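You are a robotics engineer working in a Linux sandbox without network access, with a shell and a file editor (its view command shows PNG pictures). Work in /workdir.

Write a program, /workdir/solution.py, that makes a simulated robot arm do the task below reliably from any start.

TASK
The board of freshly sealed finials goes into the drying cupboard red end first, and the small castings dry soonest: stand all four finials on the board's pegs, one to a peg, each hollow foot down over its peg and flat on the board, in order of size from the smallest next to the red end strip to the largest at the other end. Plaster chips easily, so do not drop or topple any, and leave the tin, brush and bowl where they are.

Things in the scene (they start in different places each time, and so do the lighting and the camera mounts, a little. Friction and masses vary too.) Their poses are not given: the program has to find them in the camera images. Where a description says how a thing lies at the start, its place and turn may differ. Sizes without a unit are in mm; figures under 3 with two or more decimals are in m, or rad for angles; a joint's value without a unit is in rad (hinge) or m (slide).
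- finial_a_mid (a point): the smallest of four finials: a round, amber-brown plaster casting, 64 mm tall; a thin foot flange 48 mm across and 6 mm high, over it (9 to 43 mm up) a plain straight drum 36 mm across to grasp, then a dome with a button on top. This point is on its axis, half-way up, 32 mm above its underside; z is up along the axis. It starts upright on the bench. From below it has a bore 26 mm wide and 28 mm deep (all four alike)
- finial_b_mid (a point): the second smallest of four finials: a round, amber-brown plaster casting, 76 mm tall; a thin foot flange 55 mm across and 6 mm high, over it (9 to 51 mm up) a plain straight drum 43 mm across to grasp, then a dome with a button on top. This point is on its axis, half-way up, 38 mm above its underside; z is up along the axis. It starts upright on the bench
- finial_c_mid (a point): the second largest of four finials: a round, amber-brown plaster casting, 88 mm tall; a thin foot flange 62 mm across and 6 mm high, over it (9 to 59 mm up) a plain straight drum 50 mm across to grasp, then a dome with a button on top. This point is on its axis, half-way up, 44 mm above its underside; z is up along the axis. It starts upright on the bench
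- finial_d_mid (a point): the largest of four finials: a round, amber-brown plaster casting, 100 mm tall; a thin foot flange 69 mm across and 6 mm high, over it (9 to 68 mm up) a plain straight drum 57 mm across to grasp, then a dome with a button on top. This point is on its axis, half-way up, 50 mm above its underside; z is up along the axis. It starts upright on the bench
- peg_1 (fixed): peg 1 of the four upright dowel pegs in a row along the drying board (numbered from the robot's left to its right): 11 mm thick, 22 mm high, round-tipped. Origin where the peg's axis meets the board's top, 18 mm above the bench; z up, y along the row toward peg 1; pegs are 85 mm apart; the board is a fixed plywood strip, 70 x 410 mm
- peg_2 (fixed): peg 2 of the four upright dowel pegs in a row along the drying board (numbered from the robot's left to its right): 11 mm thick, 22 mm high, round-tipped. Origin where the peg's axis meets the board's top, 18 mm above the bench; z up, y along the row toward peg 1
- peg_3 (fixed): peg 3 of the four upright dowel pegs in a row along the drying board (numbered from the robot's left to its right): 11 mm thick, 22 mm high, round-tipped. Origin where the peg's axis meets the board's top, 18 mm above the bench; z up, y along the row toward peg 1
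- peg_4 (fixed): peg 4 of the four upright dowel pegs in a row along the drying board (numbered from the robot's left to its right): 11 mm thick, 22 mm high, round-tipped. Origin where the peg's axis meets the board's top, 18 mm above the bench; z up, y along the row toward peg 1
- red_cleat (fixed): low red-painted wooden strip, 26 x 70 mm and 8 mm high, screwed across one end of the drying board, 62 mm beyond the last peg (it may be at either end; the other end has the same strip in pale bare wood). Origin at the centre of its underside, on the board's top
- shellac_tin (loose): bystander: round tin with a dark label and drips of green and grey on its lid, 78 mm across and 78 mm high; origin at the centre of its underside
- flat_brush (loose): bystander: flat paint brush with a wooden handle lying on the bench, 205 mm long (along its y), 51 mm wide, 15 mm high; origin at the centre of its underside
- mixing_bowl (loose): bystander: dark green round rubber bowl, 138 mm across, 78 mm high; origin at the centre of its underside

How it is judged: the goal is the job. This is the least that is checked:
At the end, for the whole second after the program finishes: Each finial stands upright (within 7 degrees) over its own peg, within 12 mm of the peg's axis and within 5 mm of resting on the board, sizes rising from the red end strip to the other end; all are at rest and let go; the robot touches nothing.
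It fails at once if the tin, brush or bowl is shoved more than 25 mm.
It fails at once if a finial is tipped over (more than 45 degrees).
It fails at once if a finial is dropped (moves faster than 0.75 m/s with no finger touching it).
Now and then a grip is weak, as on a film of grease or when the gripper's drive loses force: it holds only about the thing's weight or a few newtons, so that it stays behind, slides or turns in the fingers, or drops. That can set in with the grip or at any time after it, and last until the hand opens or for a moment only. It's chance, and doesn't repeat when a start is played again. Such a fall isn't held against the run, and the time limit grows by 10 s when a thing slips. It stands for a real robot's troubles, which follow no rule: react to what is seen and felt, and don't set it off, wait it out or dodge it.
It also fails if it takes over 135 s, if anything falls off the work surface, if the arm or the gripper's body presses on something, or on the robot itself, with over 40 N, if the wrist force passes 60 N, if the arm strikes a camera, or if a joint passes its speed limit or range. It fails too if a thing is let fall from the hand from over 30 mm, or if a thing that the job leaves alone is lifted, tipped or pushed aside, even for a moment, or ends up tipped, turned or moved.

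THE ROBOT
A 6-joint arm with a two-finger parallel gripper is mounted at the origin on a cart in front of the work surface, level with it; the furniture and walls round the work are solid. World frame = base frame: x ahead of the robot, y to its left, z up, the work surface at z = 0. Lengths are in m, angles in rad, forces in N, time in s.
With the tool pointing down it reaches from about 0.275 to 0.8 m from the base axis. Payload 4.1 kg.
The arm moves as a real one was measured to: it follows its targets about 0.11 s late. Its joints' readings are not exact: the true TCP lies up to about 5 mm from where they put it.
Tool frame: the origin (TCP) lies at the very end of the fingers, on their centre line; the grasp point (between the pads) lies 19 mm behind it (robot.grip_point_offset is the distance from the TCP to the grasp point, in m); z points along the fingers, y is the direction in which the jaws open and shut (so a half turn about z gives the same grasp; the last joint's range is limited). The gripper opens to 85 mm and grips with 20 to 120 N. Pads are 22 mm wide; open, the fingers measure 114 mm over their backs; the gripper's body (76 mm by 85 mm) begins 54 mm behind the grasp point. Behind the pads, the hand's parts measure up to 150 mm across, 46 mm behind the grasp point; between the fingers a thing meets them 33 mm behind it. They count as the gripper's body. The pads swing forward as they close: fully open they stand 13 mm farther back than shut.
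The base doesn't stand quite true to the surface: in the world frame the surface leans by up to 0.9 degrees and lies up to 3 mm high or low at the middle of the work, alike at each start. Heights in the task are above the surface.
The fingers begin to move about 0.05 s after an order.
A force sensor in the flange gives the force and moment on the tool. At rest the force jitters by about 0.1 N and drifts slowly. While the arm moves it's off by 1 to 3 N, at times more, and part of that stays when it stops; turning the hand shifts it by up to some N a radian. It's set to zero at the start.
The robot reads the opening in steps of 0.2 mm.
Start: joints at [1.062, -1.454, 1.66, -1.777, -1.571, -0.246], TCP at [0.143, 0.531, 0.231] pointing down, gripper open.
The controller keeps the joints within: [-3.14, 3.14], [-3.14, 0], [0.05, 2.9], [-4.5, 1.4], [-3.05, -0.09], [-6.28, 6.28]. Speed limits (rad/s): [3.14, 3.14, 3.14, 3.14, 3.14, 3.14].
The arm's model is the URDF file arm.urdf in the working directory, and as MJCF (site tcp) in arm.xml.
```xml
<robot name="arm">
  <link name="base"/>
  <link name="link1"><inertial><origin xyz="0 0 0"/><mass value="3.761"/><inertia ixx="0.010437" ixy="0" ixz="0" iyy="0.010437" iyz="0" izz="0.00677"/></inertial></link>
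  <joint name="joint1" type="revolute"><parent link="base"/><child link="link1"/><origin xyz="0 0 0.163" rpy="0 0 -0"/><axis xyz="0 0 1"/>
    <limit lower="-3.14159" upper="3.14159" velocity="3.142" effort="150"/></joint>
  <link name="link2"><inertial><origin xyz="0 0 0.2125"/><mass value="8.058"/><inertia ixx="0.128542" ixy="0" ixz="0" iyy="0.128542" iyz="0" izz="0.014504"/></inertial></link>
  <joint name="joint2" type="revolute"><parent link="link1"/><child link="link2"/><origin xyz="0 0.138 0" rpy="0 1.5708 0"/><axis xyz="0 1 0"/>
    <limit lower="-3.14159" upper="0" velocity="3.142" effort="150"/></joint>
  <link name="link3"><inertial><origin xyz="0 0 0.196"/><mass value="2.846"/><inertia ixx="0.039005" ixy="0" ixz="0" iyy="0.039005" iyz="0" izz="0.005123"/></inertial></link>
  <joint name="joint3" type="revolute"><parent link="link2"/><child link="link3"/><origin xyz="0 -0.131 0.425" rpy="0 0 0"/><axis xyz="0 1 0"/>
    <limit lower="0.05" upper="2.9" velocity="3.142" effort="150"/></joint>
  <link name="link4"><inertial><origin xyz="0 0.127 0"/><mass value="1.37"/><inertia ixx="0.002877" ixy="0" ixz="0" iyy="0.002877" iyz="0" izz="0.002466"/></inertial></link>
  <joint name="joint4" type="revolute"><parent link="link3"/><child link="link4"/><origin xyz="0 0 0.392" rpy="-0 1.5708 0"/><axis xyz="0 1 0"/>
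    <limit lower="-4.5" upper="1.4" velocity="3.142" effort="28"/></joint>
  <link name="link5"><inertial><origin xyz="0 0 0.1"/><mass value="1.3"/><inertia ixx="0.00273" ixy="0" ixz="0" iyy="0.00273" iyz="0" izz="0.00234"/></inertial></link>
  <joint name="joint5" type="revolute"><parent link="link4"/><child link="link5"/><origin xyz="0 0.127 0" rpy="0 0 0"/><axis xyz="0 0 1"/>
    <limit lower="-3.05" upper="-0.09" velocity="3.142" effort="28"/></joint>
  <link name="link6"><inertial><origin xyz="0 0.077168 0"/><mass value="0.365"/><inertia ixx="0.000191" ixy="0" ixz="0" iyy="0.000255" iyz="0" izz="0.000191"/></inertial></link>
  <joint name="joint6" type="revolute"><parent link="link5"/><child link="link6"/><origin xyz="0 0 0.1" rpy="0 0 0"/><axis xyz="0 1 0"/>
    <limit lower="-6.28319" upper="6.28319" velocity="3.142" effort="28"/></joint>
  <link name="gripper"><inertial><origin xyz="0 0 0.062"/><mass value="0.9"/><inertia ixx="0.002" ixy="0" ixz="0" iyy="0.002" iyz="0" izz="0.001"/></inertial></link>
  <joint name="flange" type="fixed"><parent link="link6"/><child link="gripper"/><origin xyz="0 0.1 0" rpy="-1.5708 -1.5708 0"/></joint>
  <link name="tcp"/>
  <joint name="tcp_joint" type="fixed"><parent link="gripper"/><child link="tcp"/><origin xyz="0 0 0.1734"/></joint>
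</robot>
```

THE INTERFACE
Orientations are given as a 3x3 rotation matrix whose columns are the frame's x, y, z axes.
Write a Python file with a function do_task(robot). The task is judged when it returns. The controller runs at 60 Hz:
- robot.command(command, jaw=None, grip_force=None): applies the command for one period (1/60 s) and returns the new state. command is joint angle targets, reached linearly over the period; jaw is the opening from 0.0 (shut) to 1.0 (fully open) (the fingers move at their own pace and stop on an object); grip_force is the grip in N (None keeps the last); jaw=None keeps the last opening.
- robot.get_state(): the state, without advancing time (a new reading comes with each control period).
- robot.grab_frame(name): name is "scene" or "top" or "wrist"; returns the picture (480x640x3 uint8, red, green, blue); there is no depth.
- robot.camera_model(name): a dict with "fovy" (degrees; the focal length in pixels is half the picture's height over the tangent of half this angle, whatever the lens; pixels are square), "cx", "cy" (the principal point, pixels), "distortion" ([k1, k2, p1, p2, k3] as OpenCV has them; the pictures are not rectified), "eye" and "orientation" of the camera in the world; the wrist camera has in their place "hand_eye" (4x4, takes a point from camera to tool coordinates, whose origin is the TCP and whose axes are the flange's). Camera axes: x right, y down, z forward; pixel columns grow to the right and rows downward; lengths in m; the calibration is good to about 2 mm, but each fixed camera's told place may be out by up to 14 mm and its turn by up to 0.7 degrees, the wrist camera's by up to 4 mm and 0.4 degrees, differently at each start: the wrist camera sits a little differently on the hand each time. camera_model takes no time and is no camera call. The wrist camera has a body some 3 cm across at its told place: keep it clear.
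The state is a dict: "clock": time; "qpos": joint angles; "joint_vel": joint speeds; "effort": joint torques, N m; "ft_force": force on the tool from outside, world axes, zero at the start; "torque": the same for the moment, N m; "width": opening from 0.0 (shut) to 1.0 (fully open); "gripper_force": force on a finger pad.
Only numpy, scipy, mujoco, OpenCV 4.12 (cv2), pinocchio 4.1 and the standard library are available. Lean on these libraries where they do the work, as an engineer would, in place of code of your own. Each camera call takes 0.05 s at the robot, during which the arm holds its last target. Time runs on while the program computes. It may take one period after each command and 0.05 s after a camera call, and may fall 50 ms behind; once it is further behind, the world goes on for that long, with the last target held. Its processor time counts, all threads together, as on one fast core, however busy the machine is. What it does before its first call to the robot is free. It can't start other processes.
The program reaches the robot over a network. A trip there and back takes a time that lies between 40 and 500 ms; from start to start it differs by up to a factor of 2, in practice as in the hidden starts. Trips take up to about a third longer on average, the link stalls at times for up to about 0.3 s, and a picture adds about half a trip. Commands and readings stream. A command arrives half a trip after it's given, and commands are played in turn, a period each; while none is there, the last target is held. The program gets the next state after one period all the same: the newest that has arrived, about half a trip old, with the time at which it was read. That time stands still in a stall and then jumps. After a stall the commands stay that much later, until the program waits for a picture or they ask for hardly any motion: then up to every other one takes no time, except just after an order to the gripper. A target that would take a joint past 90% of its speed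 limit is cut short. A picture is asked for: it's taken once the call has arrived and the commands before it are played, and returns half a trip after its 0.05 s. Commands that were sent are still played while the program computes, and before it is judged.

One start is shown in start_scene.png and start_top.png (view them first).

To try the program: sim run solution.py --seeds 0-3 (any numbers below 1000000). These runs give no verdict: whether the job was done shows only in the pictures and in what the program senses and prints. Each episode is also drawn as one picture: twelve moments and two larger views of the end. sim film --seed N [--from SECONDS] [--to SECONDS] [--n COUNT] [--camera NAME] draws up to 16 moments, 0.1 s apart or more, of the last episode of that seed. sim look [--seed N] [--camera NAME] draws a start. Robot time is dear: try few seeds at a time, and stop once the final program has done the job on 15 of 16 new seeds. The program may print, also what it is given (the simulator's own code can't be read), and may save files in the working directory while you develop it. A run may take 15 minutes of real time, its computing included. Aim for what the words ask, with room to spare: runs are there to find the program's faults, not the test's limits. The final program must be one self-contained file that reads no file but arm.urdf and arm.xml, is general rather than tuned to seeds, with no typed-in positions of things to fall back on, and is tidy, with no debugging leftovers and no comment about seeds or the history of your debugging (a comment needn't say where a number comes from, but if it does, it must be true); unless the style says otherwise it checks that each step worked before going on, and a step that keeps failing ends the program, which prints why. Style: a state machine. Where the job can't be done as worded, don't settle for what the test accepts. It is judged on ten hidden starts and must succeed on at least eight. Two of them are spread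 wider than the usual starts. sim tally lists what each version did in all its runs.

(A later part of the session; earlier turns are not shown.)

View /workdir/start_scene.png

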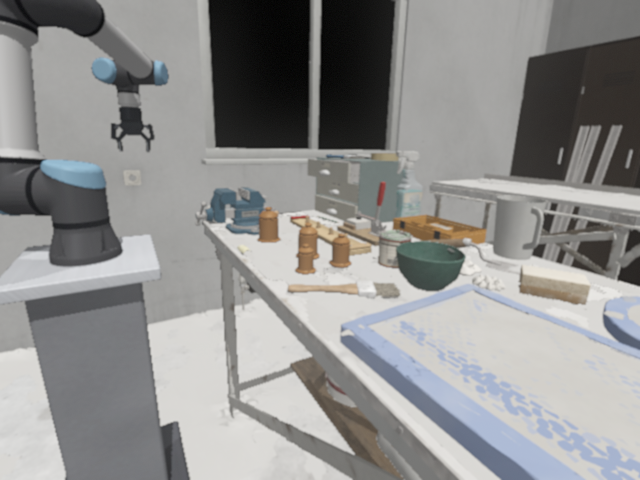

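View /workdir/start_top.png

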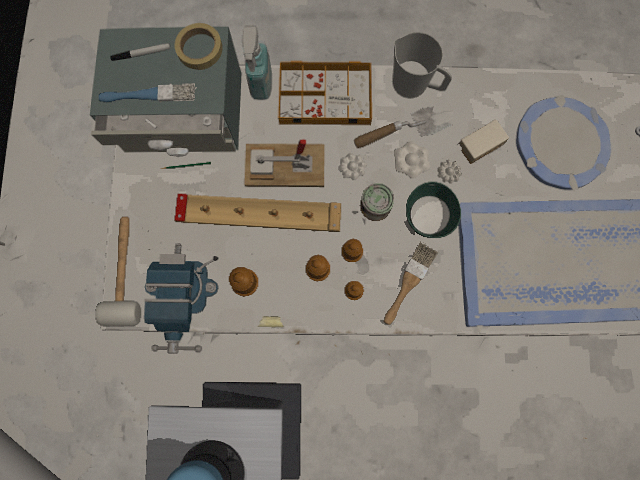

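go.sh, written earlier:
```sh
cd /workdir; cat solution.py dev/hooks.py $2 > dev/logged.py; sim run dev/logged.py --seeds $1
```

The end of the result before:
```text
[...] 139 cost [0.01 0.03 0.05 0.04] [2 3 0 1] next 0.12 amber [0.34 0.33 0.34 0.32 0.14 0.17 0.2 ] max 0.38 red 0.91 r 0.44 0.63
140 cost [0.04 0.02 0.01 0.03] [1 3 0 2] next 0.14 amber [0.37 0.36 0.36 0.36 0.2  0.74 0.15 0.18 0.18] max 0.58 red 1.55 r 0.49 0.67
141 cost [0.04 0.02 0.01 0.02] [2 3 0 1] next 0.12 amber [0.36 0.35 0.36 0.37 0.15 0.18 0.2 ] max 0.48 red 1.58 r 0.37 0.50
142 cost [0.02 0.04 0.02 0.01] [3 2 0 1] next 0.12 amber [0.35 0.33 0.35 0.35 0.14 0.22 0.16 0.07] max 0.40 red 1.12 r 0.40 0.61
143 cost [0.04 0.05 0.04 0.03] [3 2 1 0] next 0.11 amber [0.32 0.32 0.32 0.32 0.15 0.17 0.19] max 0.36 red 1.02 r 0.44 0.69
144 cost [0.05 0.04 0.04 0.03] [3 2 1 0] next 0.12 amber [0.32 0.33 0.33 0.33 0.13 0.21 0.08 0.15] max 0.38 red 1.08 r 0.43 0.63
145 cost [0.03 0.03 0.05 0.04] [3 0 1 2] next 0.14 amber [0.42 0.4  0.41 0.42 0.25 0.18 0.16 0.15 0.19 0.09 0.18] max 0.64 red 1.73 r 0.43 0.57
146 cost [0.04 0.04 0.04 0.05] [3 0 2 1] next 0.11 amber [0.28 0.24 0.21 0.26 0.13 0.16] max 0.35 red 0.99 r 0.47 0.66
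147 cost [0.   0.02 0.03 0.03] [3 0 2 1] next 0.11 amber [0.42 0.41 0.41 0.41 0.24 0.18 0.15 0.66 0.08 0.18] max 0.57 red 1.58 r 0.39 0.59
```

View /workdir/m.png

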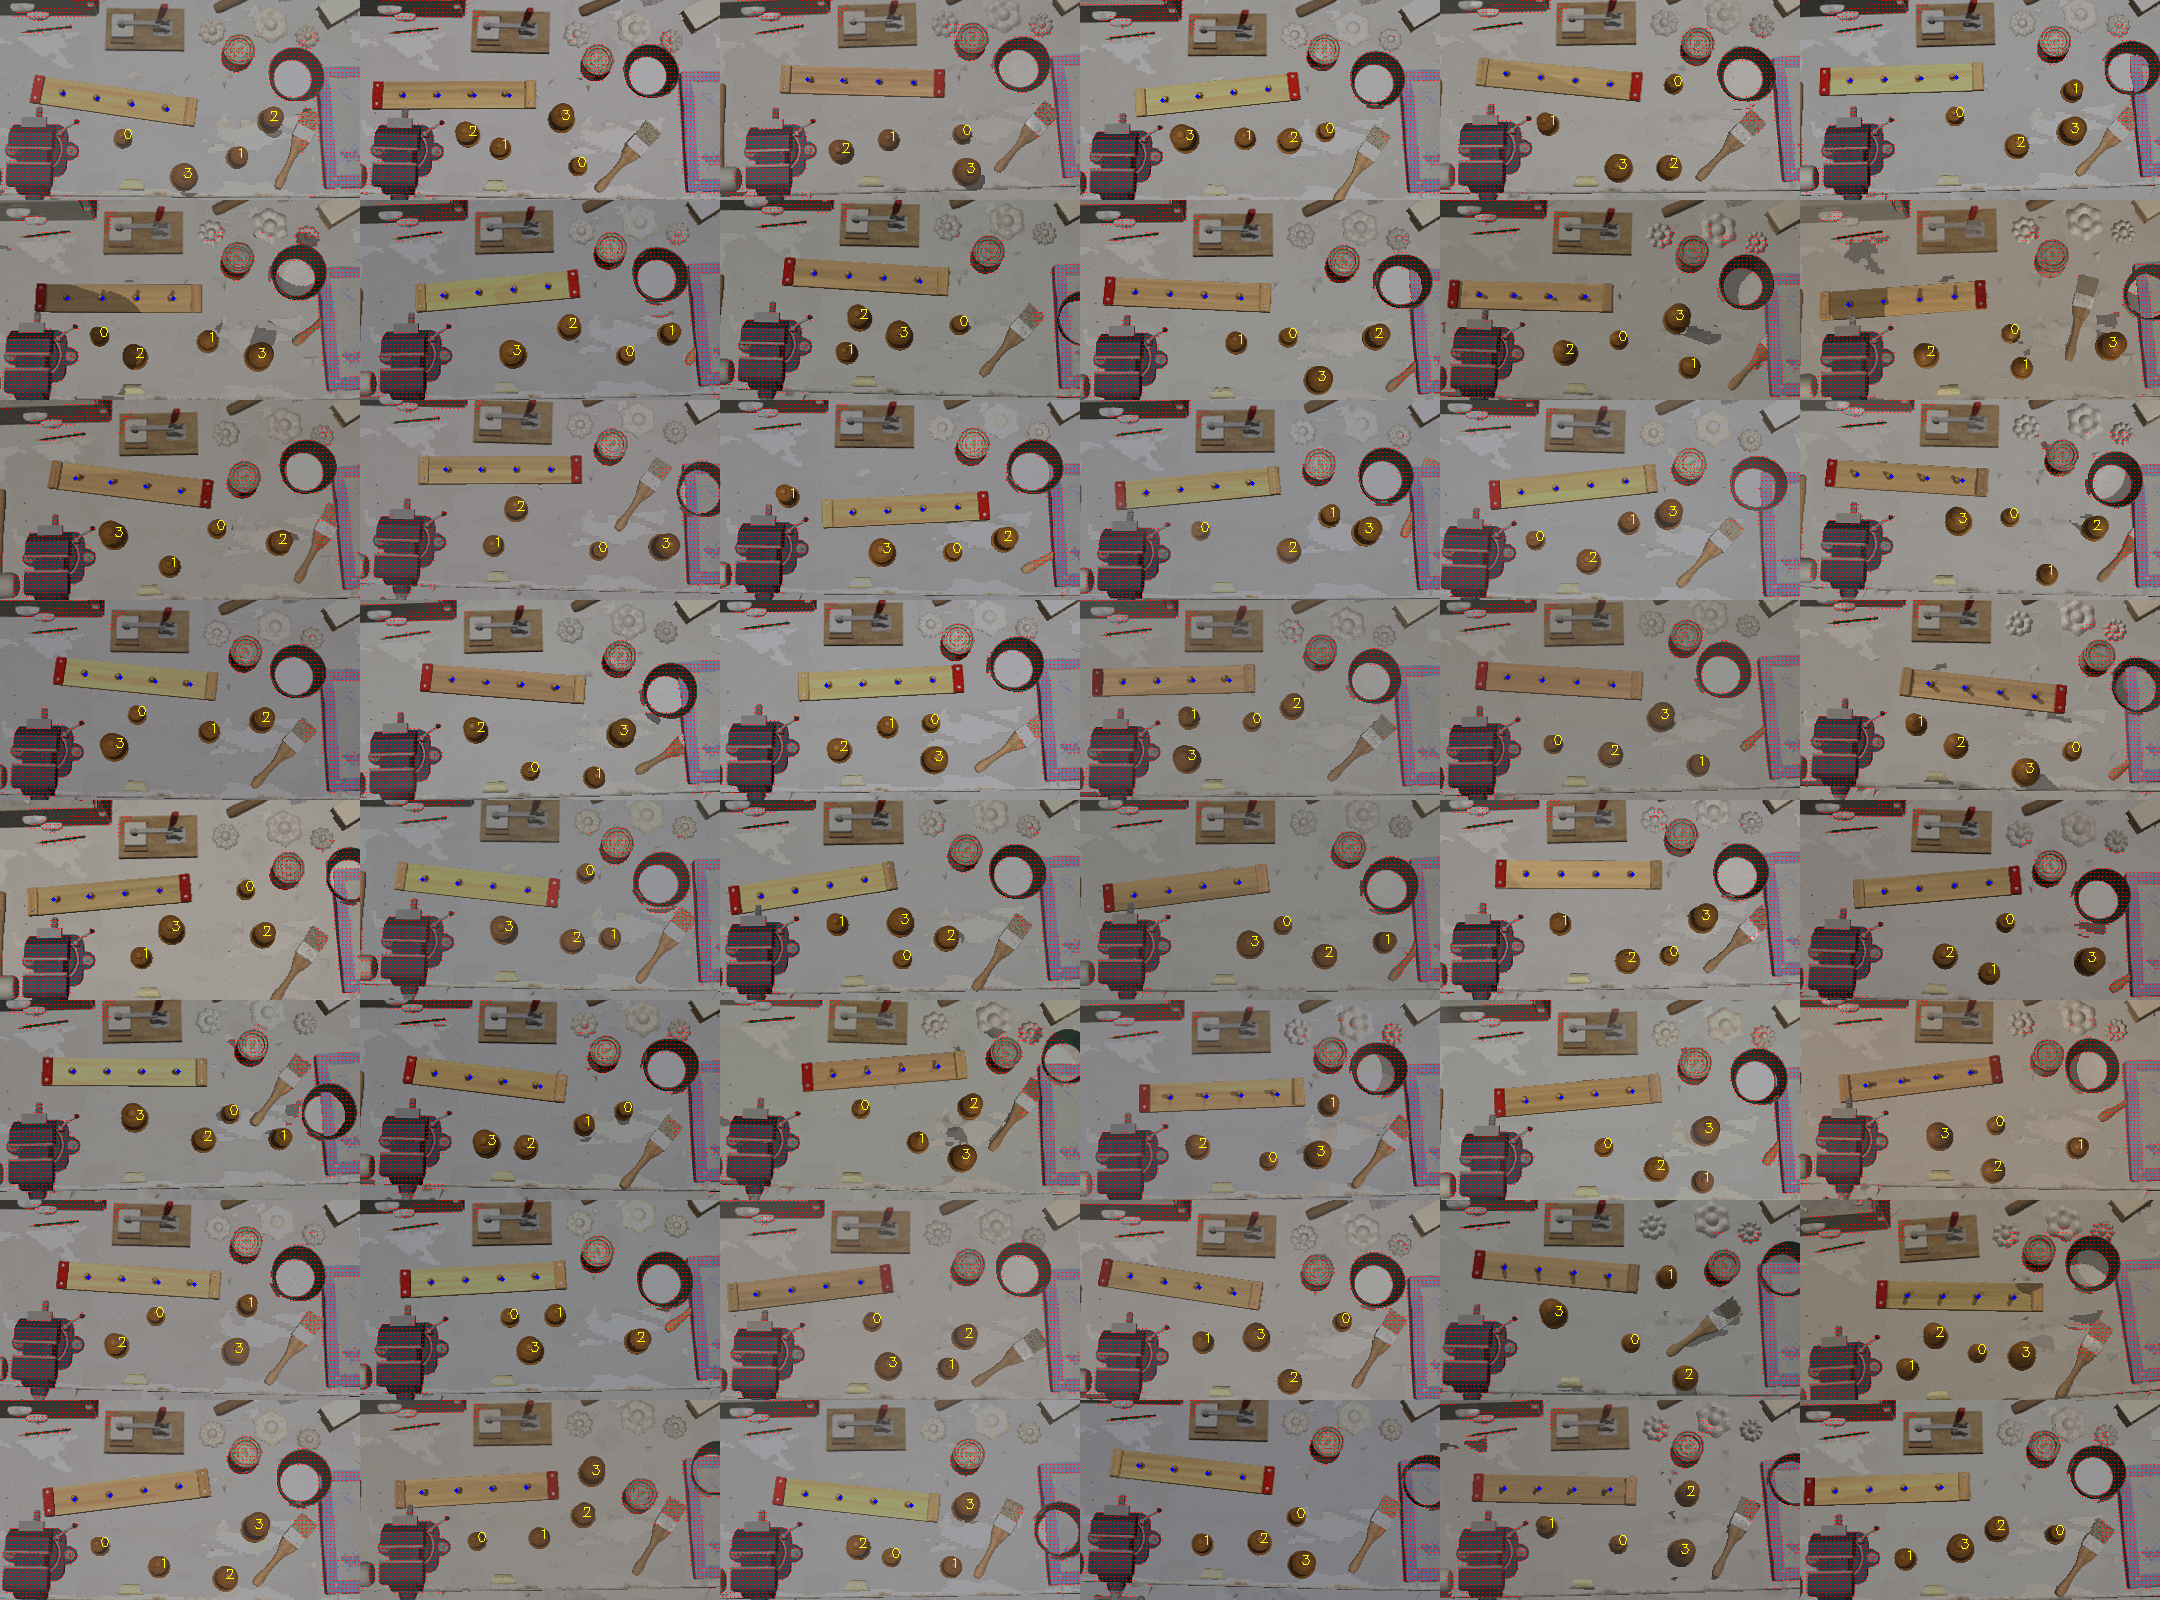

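```bash
cd /workdir; bash dev/go.sh 122,138,146,114 | grep -v -e CARRY -e 'seated$'
```

```text
seed 122: stopped at 6.76 s: the program stopped with an error, or used up its computing time (6.76 s, 0.45 s of it while the program computed)
  peaks (forces smoothed over 0.04 s; joint_speed as a share of its limit): {'wrist_N': 2.1, 'joint_speed': 0.61}
  printed:
    Traceback (most recent call last):
      File "/workdir/dev/logged.py", line 1059, in do_task
        if st.name=='MEASURE_BOARD': t='%s slope %.1f'%(j.board.centre*1e3,j.board.slope*1e3)
                                                        ^^^^^^^^^^^^^^
    AttributeError: 'NoneType' object has no attribute 'centre'
    log 275707
    [  6.7 s] too few pegs seen
seed 138: stopped at 6.80 s: the program stopped with an error, or used up its computing time (6.8 s, 0.6 s of it while the program computed)
  peaks (forces smoothed over 0.04 s; joint_speed as a share of its limit): {'wrist_N': 2.1, 'joint_speed': 0.6}
  printed:
    Traceback (most recent call last):
      File "/workdir/dev/logged.py", line 1059, in do_task
        if st.name=='MEASURE_BOARD': t='%s slope %.1f'%(j.board.centre*1e3,j.board.slope*1e3)
                                                        ^^^^^^^^^^^^^^
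    AttributeError: 'NoneType' object has no attribute 'centre'
    log 292803
    [  6.7 s] too few pegs seen
seed 146: ran (56.86 s, 1.01 s of it while the program computed)
  peaks (forces smoothed over 0.04 s; joint_speed as a share of its limit): {'wrist_N': 7.57, 'joint_speed': 0.6}
  printed:
    log 299181
      6.6 MEASURE_BOARD [588.4 -65.8  16.5] slope 11.9
      8.4 LOCATE 3 [ 421.7 -374.1    0.5] lean 0 sup 0.96
      11.7 LIFT held [ 0.5 -0.7 43. ] ax [0.6 0.1] slide -0.3 sup 0.59/1.00 w 55.9
      13.9 ALIGN held [ 0.5 -0.6 43. ] ax [0.6 0.1] slide -0.3 sup 0.59/0.99 w 55.9
      17.3 SEAT  short -0.4 Fmax 4.8 delay 0.19
      18.6 INSPECT [-0.4  0.6 -0.5] sup 0.93
      19.6 LOCATE 0 [ 447.5 -220.7   -0.6] lean 0 sup 1.00
      23.1 LIFT held [ 0.6 -0.6 23.5] ax [-2.   0.1] slide 0.4 sup 0.66/1.00 w 34.8
      25.8 ALIGN held [ 0.7 -0.5 23.7] ax [-1.9  0.2] slide 0.5 sup 0.60/0.93 w 34.8
      29.0 SEAT  short 0.2 Fmax 5.9 delay 0.19
      30.3 INSPECT [-0.4 -1.   4. ] sup 0.99
      32.2 LOCATE 2 [ 566.2 -396.1    1.7] lean 0 sup 0.94
      35.5 LIFT held [ 0.1  0.1 36.2] ax [ 0.3 -0.6] slide -0.4 sup 0.69/0.96 w 48.8
      38.5 ALIGN held [ 0.2  0.2 36.2] ax [ 0.3 -1.2] slide -0.4 sup 0.64/0.97 w 48.8
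      41.9 SEAT  short -0.7 Fmax 6.2 delay 0.19
      43.1 INSPECT [-0.2  0.4 -0.1] sup 0.81
      44.1 LOCATE 1 [494.1 -46.6  -5.9] lean 0 sup 1.00
    [ 44.1 s] second smallest finial: little room for the fingers
      47.7 LIFT held [-0.3 -0.3 27.8] ax [-0.2 -0.3] slide -2.1 sup 0.66/0.98 w 41.9
      49.3 ALIGN held [-0.  -0.2 27.3] ax [-0.6 -0.5] slide -2.6 sup 0.46/0.96 w 41.9
      52.6 SEAT  short -0.4 Fmax 6.1 delay 0.18
      53.9 INSPECT [-0.   0.3 -1.8] sup 0.94
    [ 55.4 s] all four finials stand on their pegs, the smallest at the red end
      55.4 FINAL_CHECK [ 0.6 -1.6  3.7] 0.99 [0.5 0.2 1.1] 0.97 [-0.7  0.  -4.1] 0.93 [-1.8 -0.3 -3.5] 0.94
seed 114: ran (57.91 s, 0.56 s of it while the program computed)
  peaks (forces smoothed over 0.04 s; joint_speed as a share of its limit): {'wrist_N': 23.83, 'joint_speed': 0.62}
  printed:
    log 281301
      6.5 MEASURE_BOARD [ 530.8 -236.3   16.4] slope -10.3
      7.7 LOCATE 0 [ 428.2 -349.8   -0.1] lean 0 sup 1.00
      11.1 LIFT held [ 0.4 -0.1 23.8] ax [-2.  0.] slide 0.7 sup 0.66/1.00 w 34.8
      12.7 ALIGN held [ 0.5 -0.1 24.3] ax [-2.8  0.1] slide 1.2 sup 0.63/0.97 w 34.8
      15.7 SEAT  short 1.1 Fmax 5.9 delay 0.18
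      17.0 INSPECT [ 0.1 -0.8  2.6] sup 1.00
      18.3 LOCATE 3 [ 425.5 -179.1   -5. ] lean 0 sup 0.98
      21.8 LIFT held [ 1.1 -0.2 42.7] ax [0.1 0.2] slide -0.6 sup 0.55/0.97 w 55.9
      23.4 ALIGN held [ 1.2 -0.2 42.8] ax [-0.1  0.2] slide -0.5 sup 0.54/0.96 w 55.9
      27.2 SEAT  short -1.5 Fmax 10.1 delay 0.20
      29.1 INSPECT [ 0.  -0.3 -0.5] sup 0.86
      31.2 LOCATE 2 [ 459.2 -475.4    1.9] lean 0 sup 0.95
      34.5 LIFT held [ 0.4 -0.2 37.7] ax [-0.6  0.3] slide 1.1 sup 0.67/0.94 w 48.8
      37.0 ALIGN held [ 0.5 -0.2 37.6] ax [-1.   0.2] slide 1.0 sup 0.52/0.95 w 48.8
      40.3 SEAT  short -0.6 Fmax 6.1 delay 0.16
      41.5 INSPECT [-0.2 -0.3  0.5] sup 0.92
      42.9 LOCATE 1 [562.8  54.5  -5. ] lean 0 sup 1.00
    [ 42.9 s] second smallest finial: little room for the fingers
      46.9 LIFT held [ 0.3  0.2 30.5] ax [-0.8 -0.4] slide 0.6 sup 0.67/1.00 w 41.9
      50.8 ALIGN held [ 0.4  0.1 31. ] ax [-1.5 -0.1] slide 1.1 sup 0.63/0.99 w 41.9
      54.0 SEAT  short 0.1 Fmax 5.1 delay 0.16
      55.4 INSPECT [ 0.5 -0.1  2.1] sup 0.97
    [ 56.5 s] all four finials stand on their pegs, the smallest at the red end
      56.5 FINAL_CHECK [ 0.  -0.5  0.3] 1.00 [ 0.4 -0.2 -3.3] 0.99 [-0.4 -0.1  0.8] 0.99 [-0.1  0.4 -1.1] 0.94
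seed 114 drawn, picture: /workdir/pics/film_15_114.png
seed 122 drawn, picture: /workdir/pics/film_15_122.png
seed 138 drawn, picture: /workdir/pics/film_15_138.png
seed 146 drawn, picture: /workdir/pics/film_15_146.png
4 run
```

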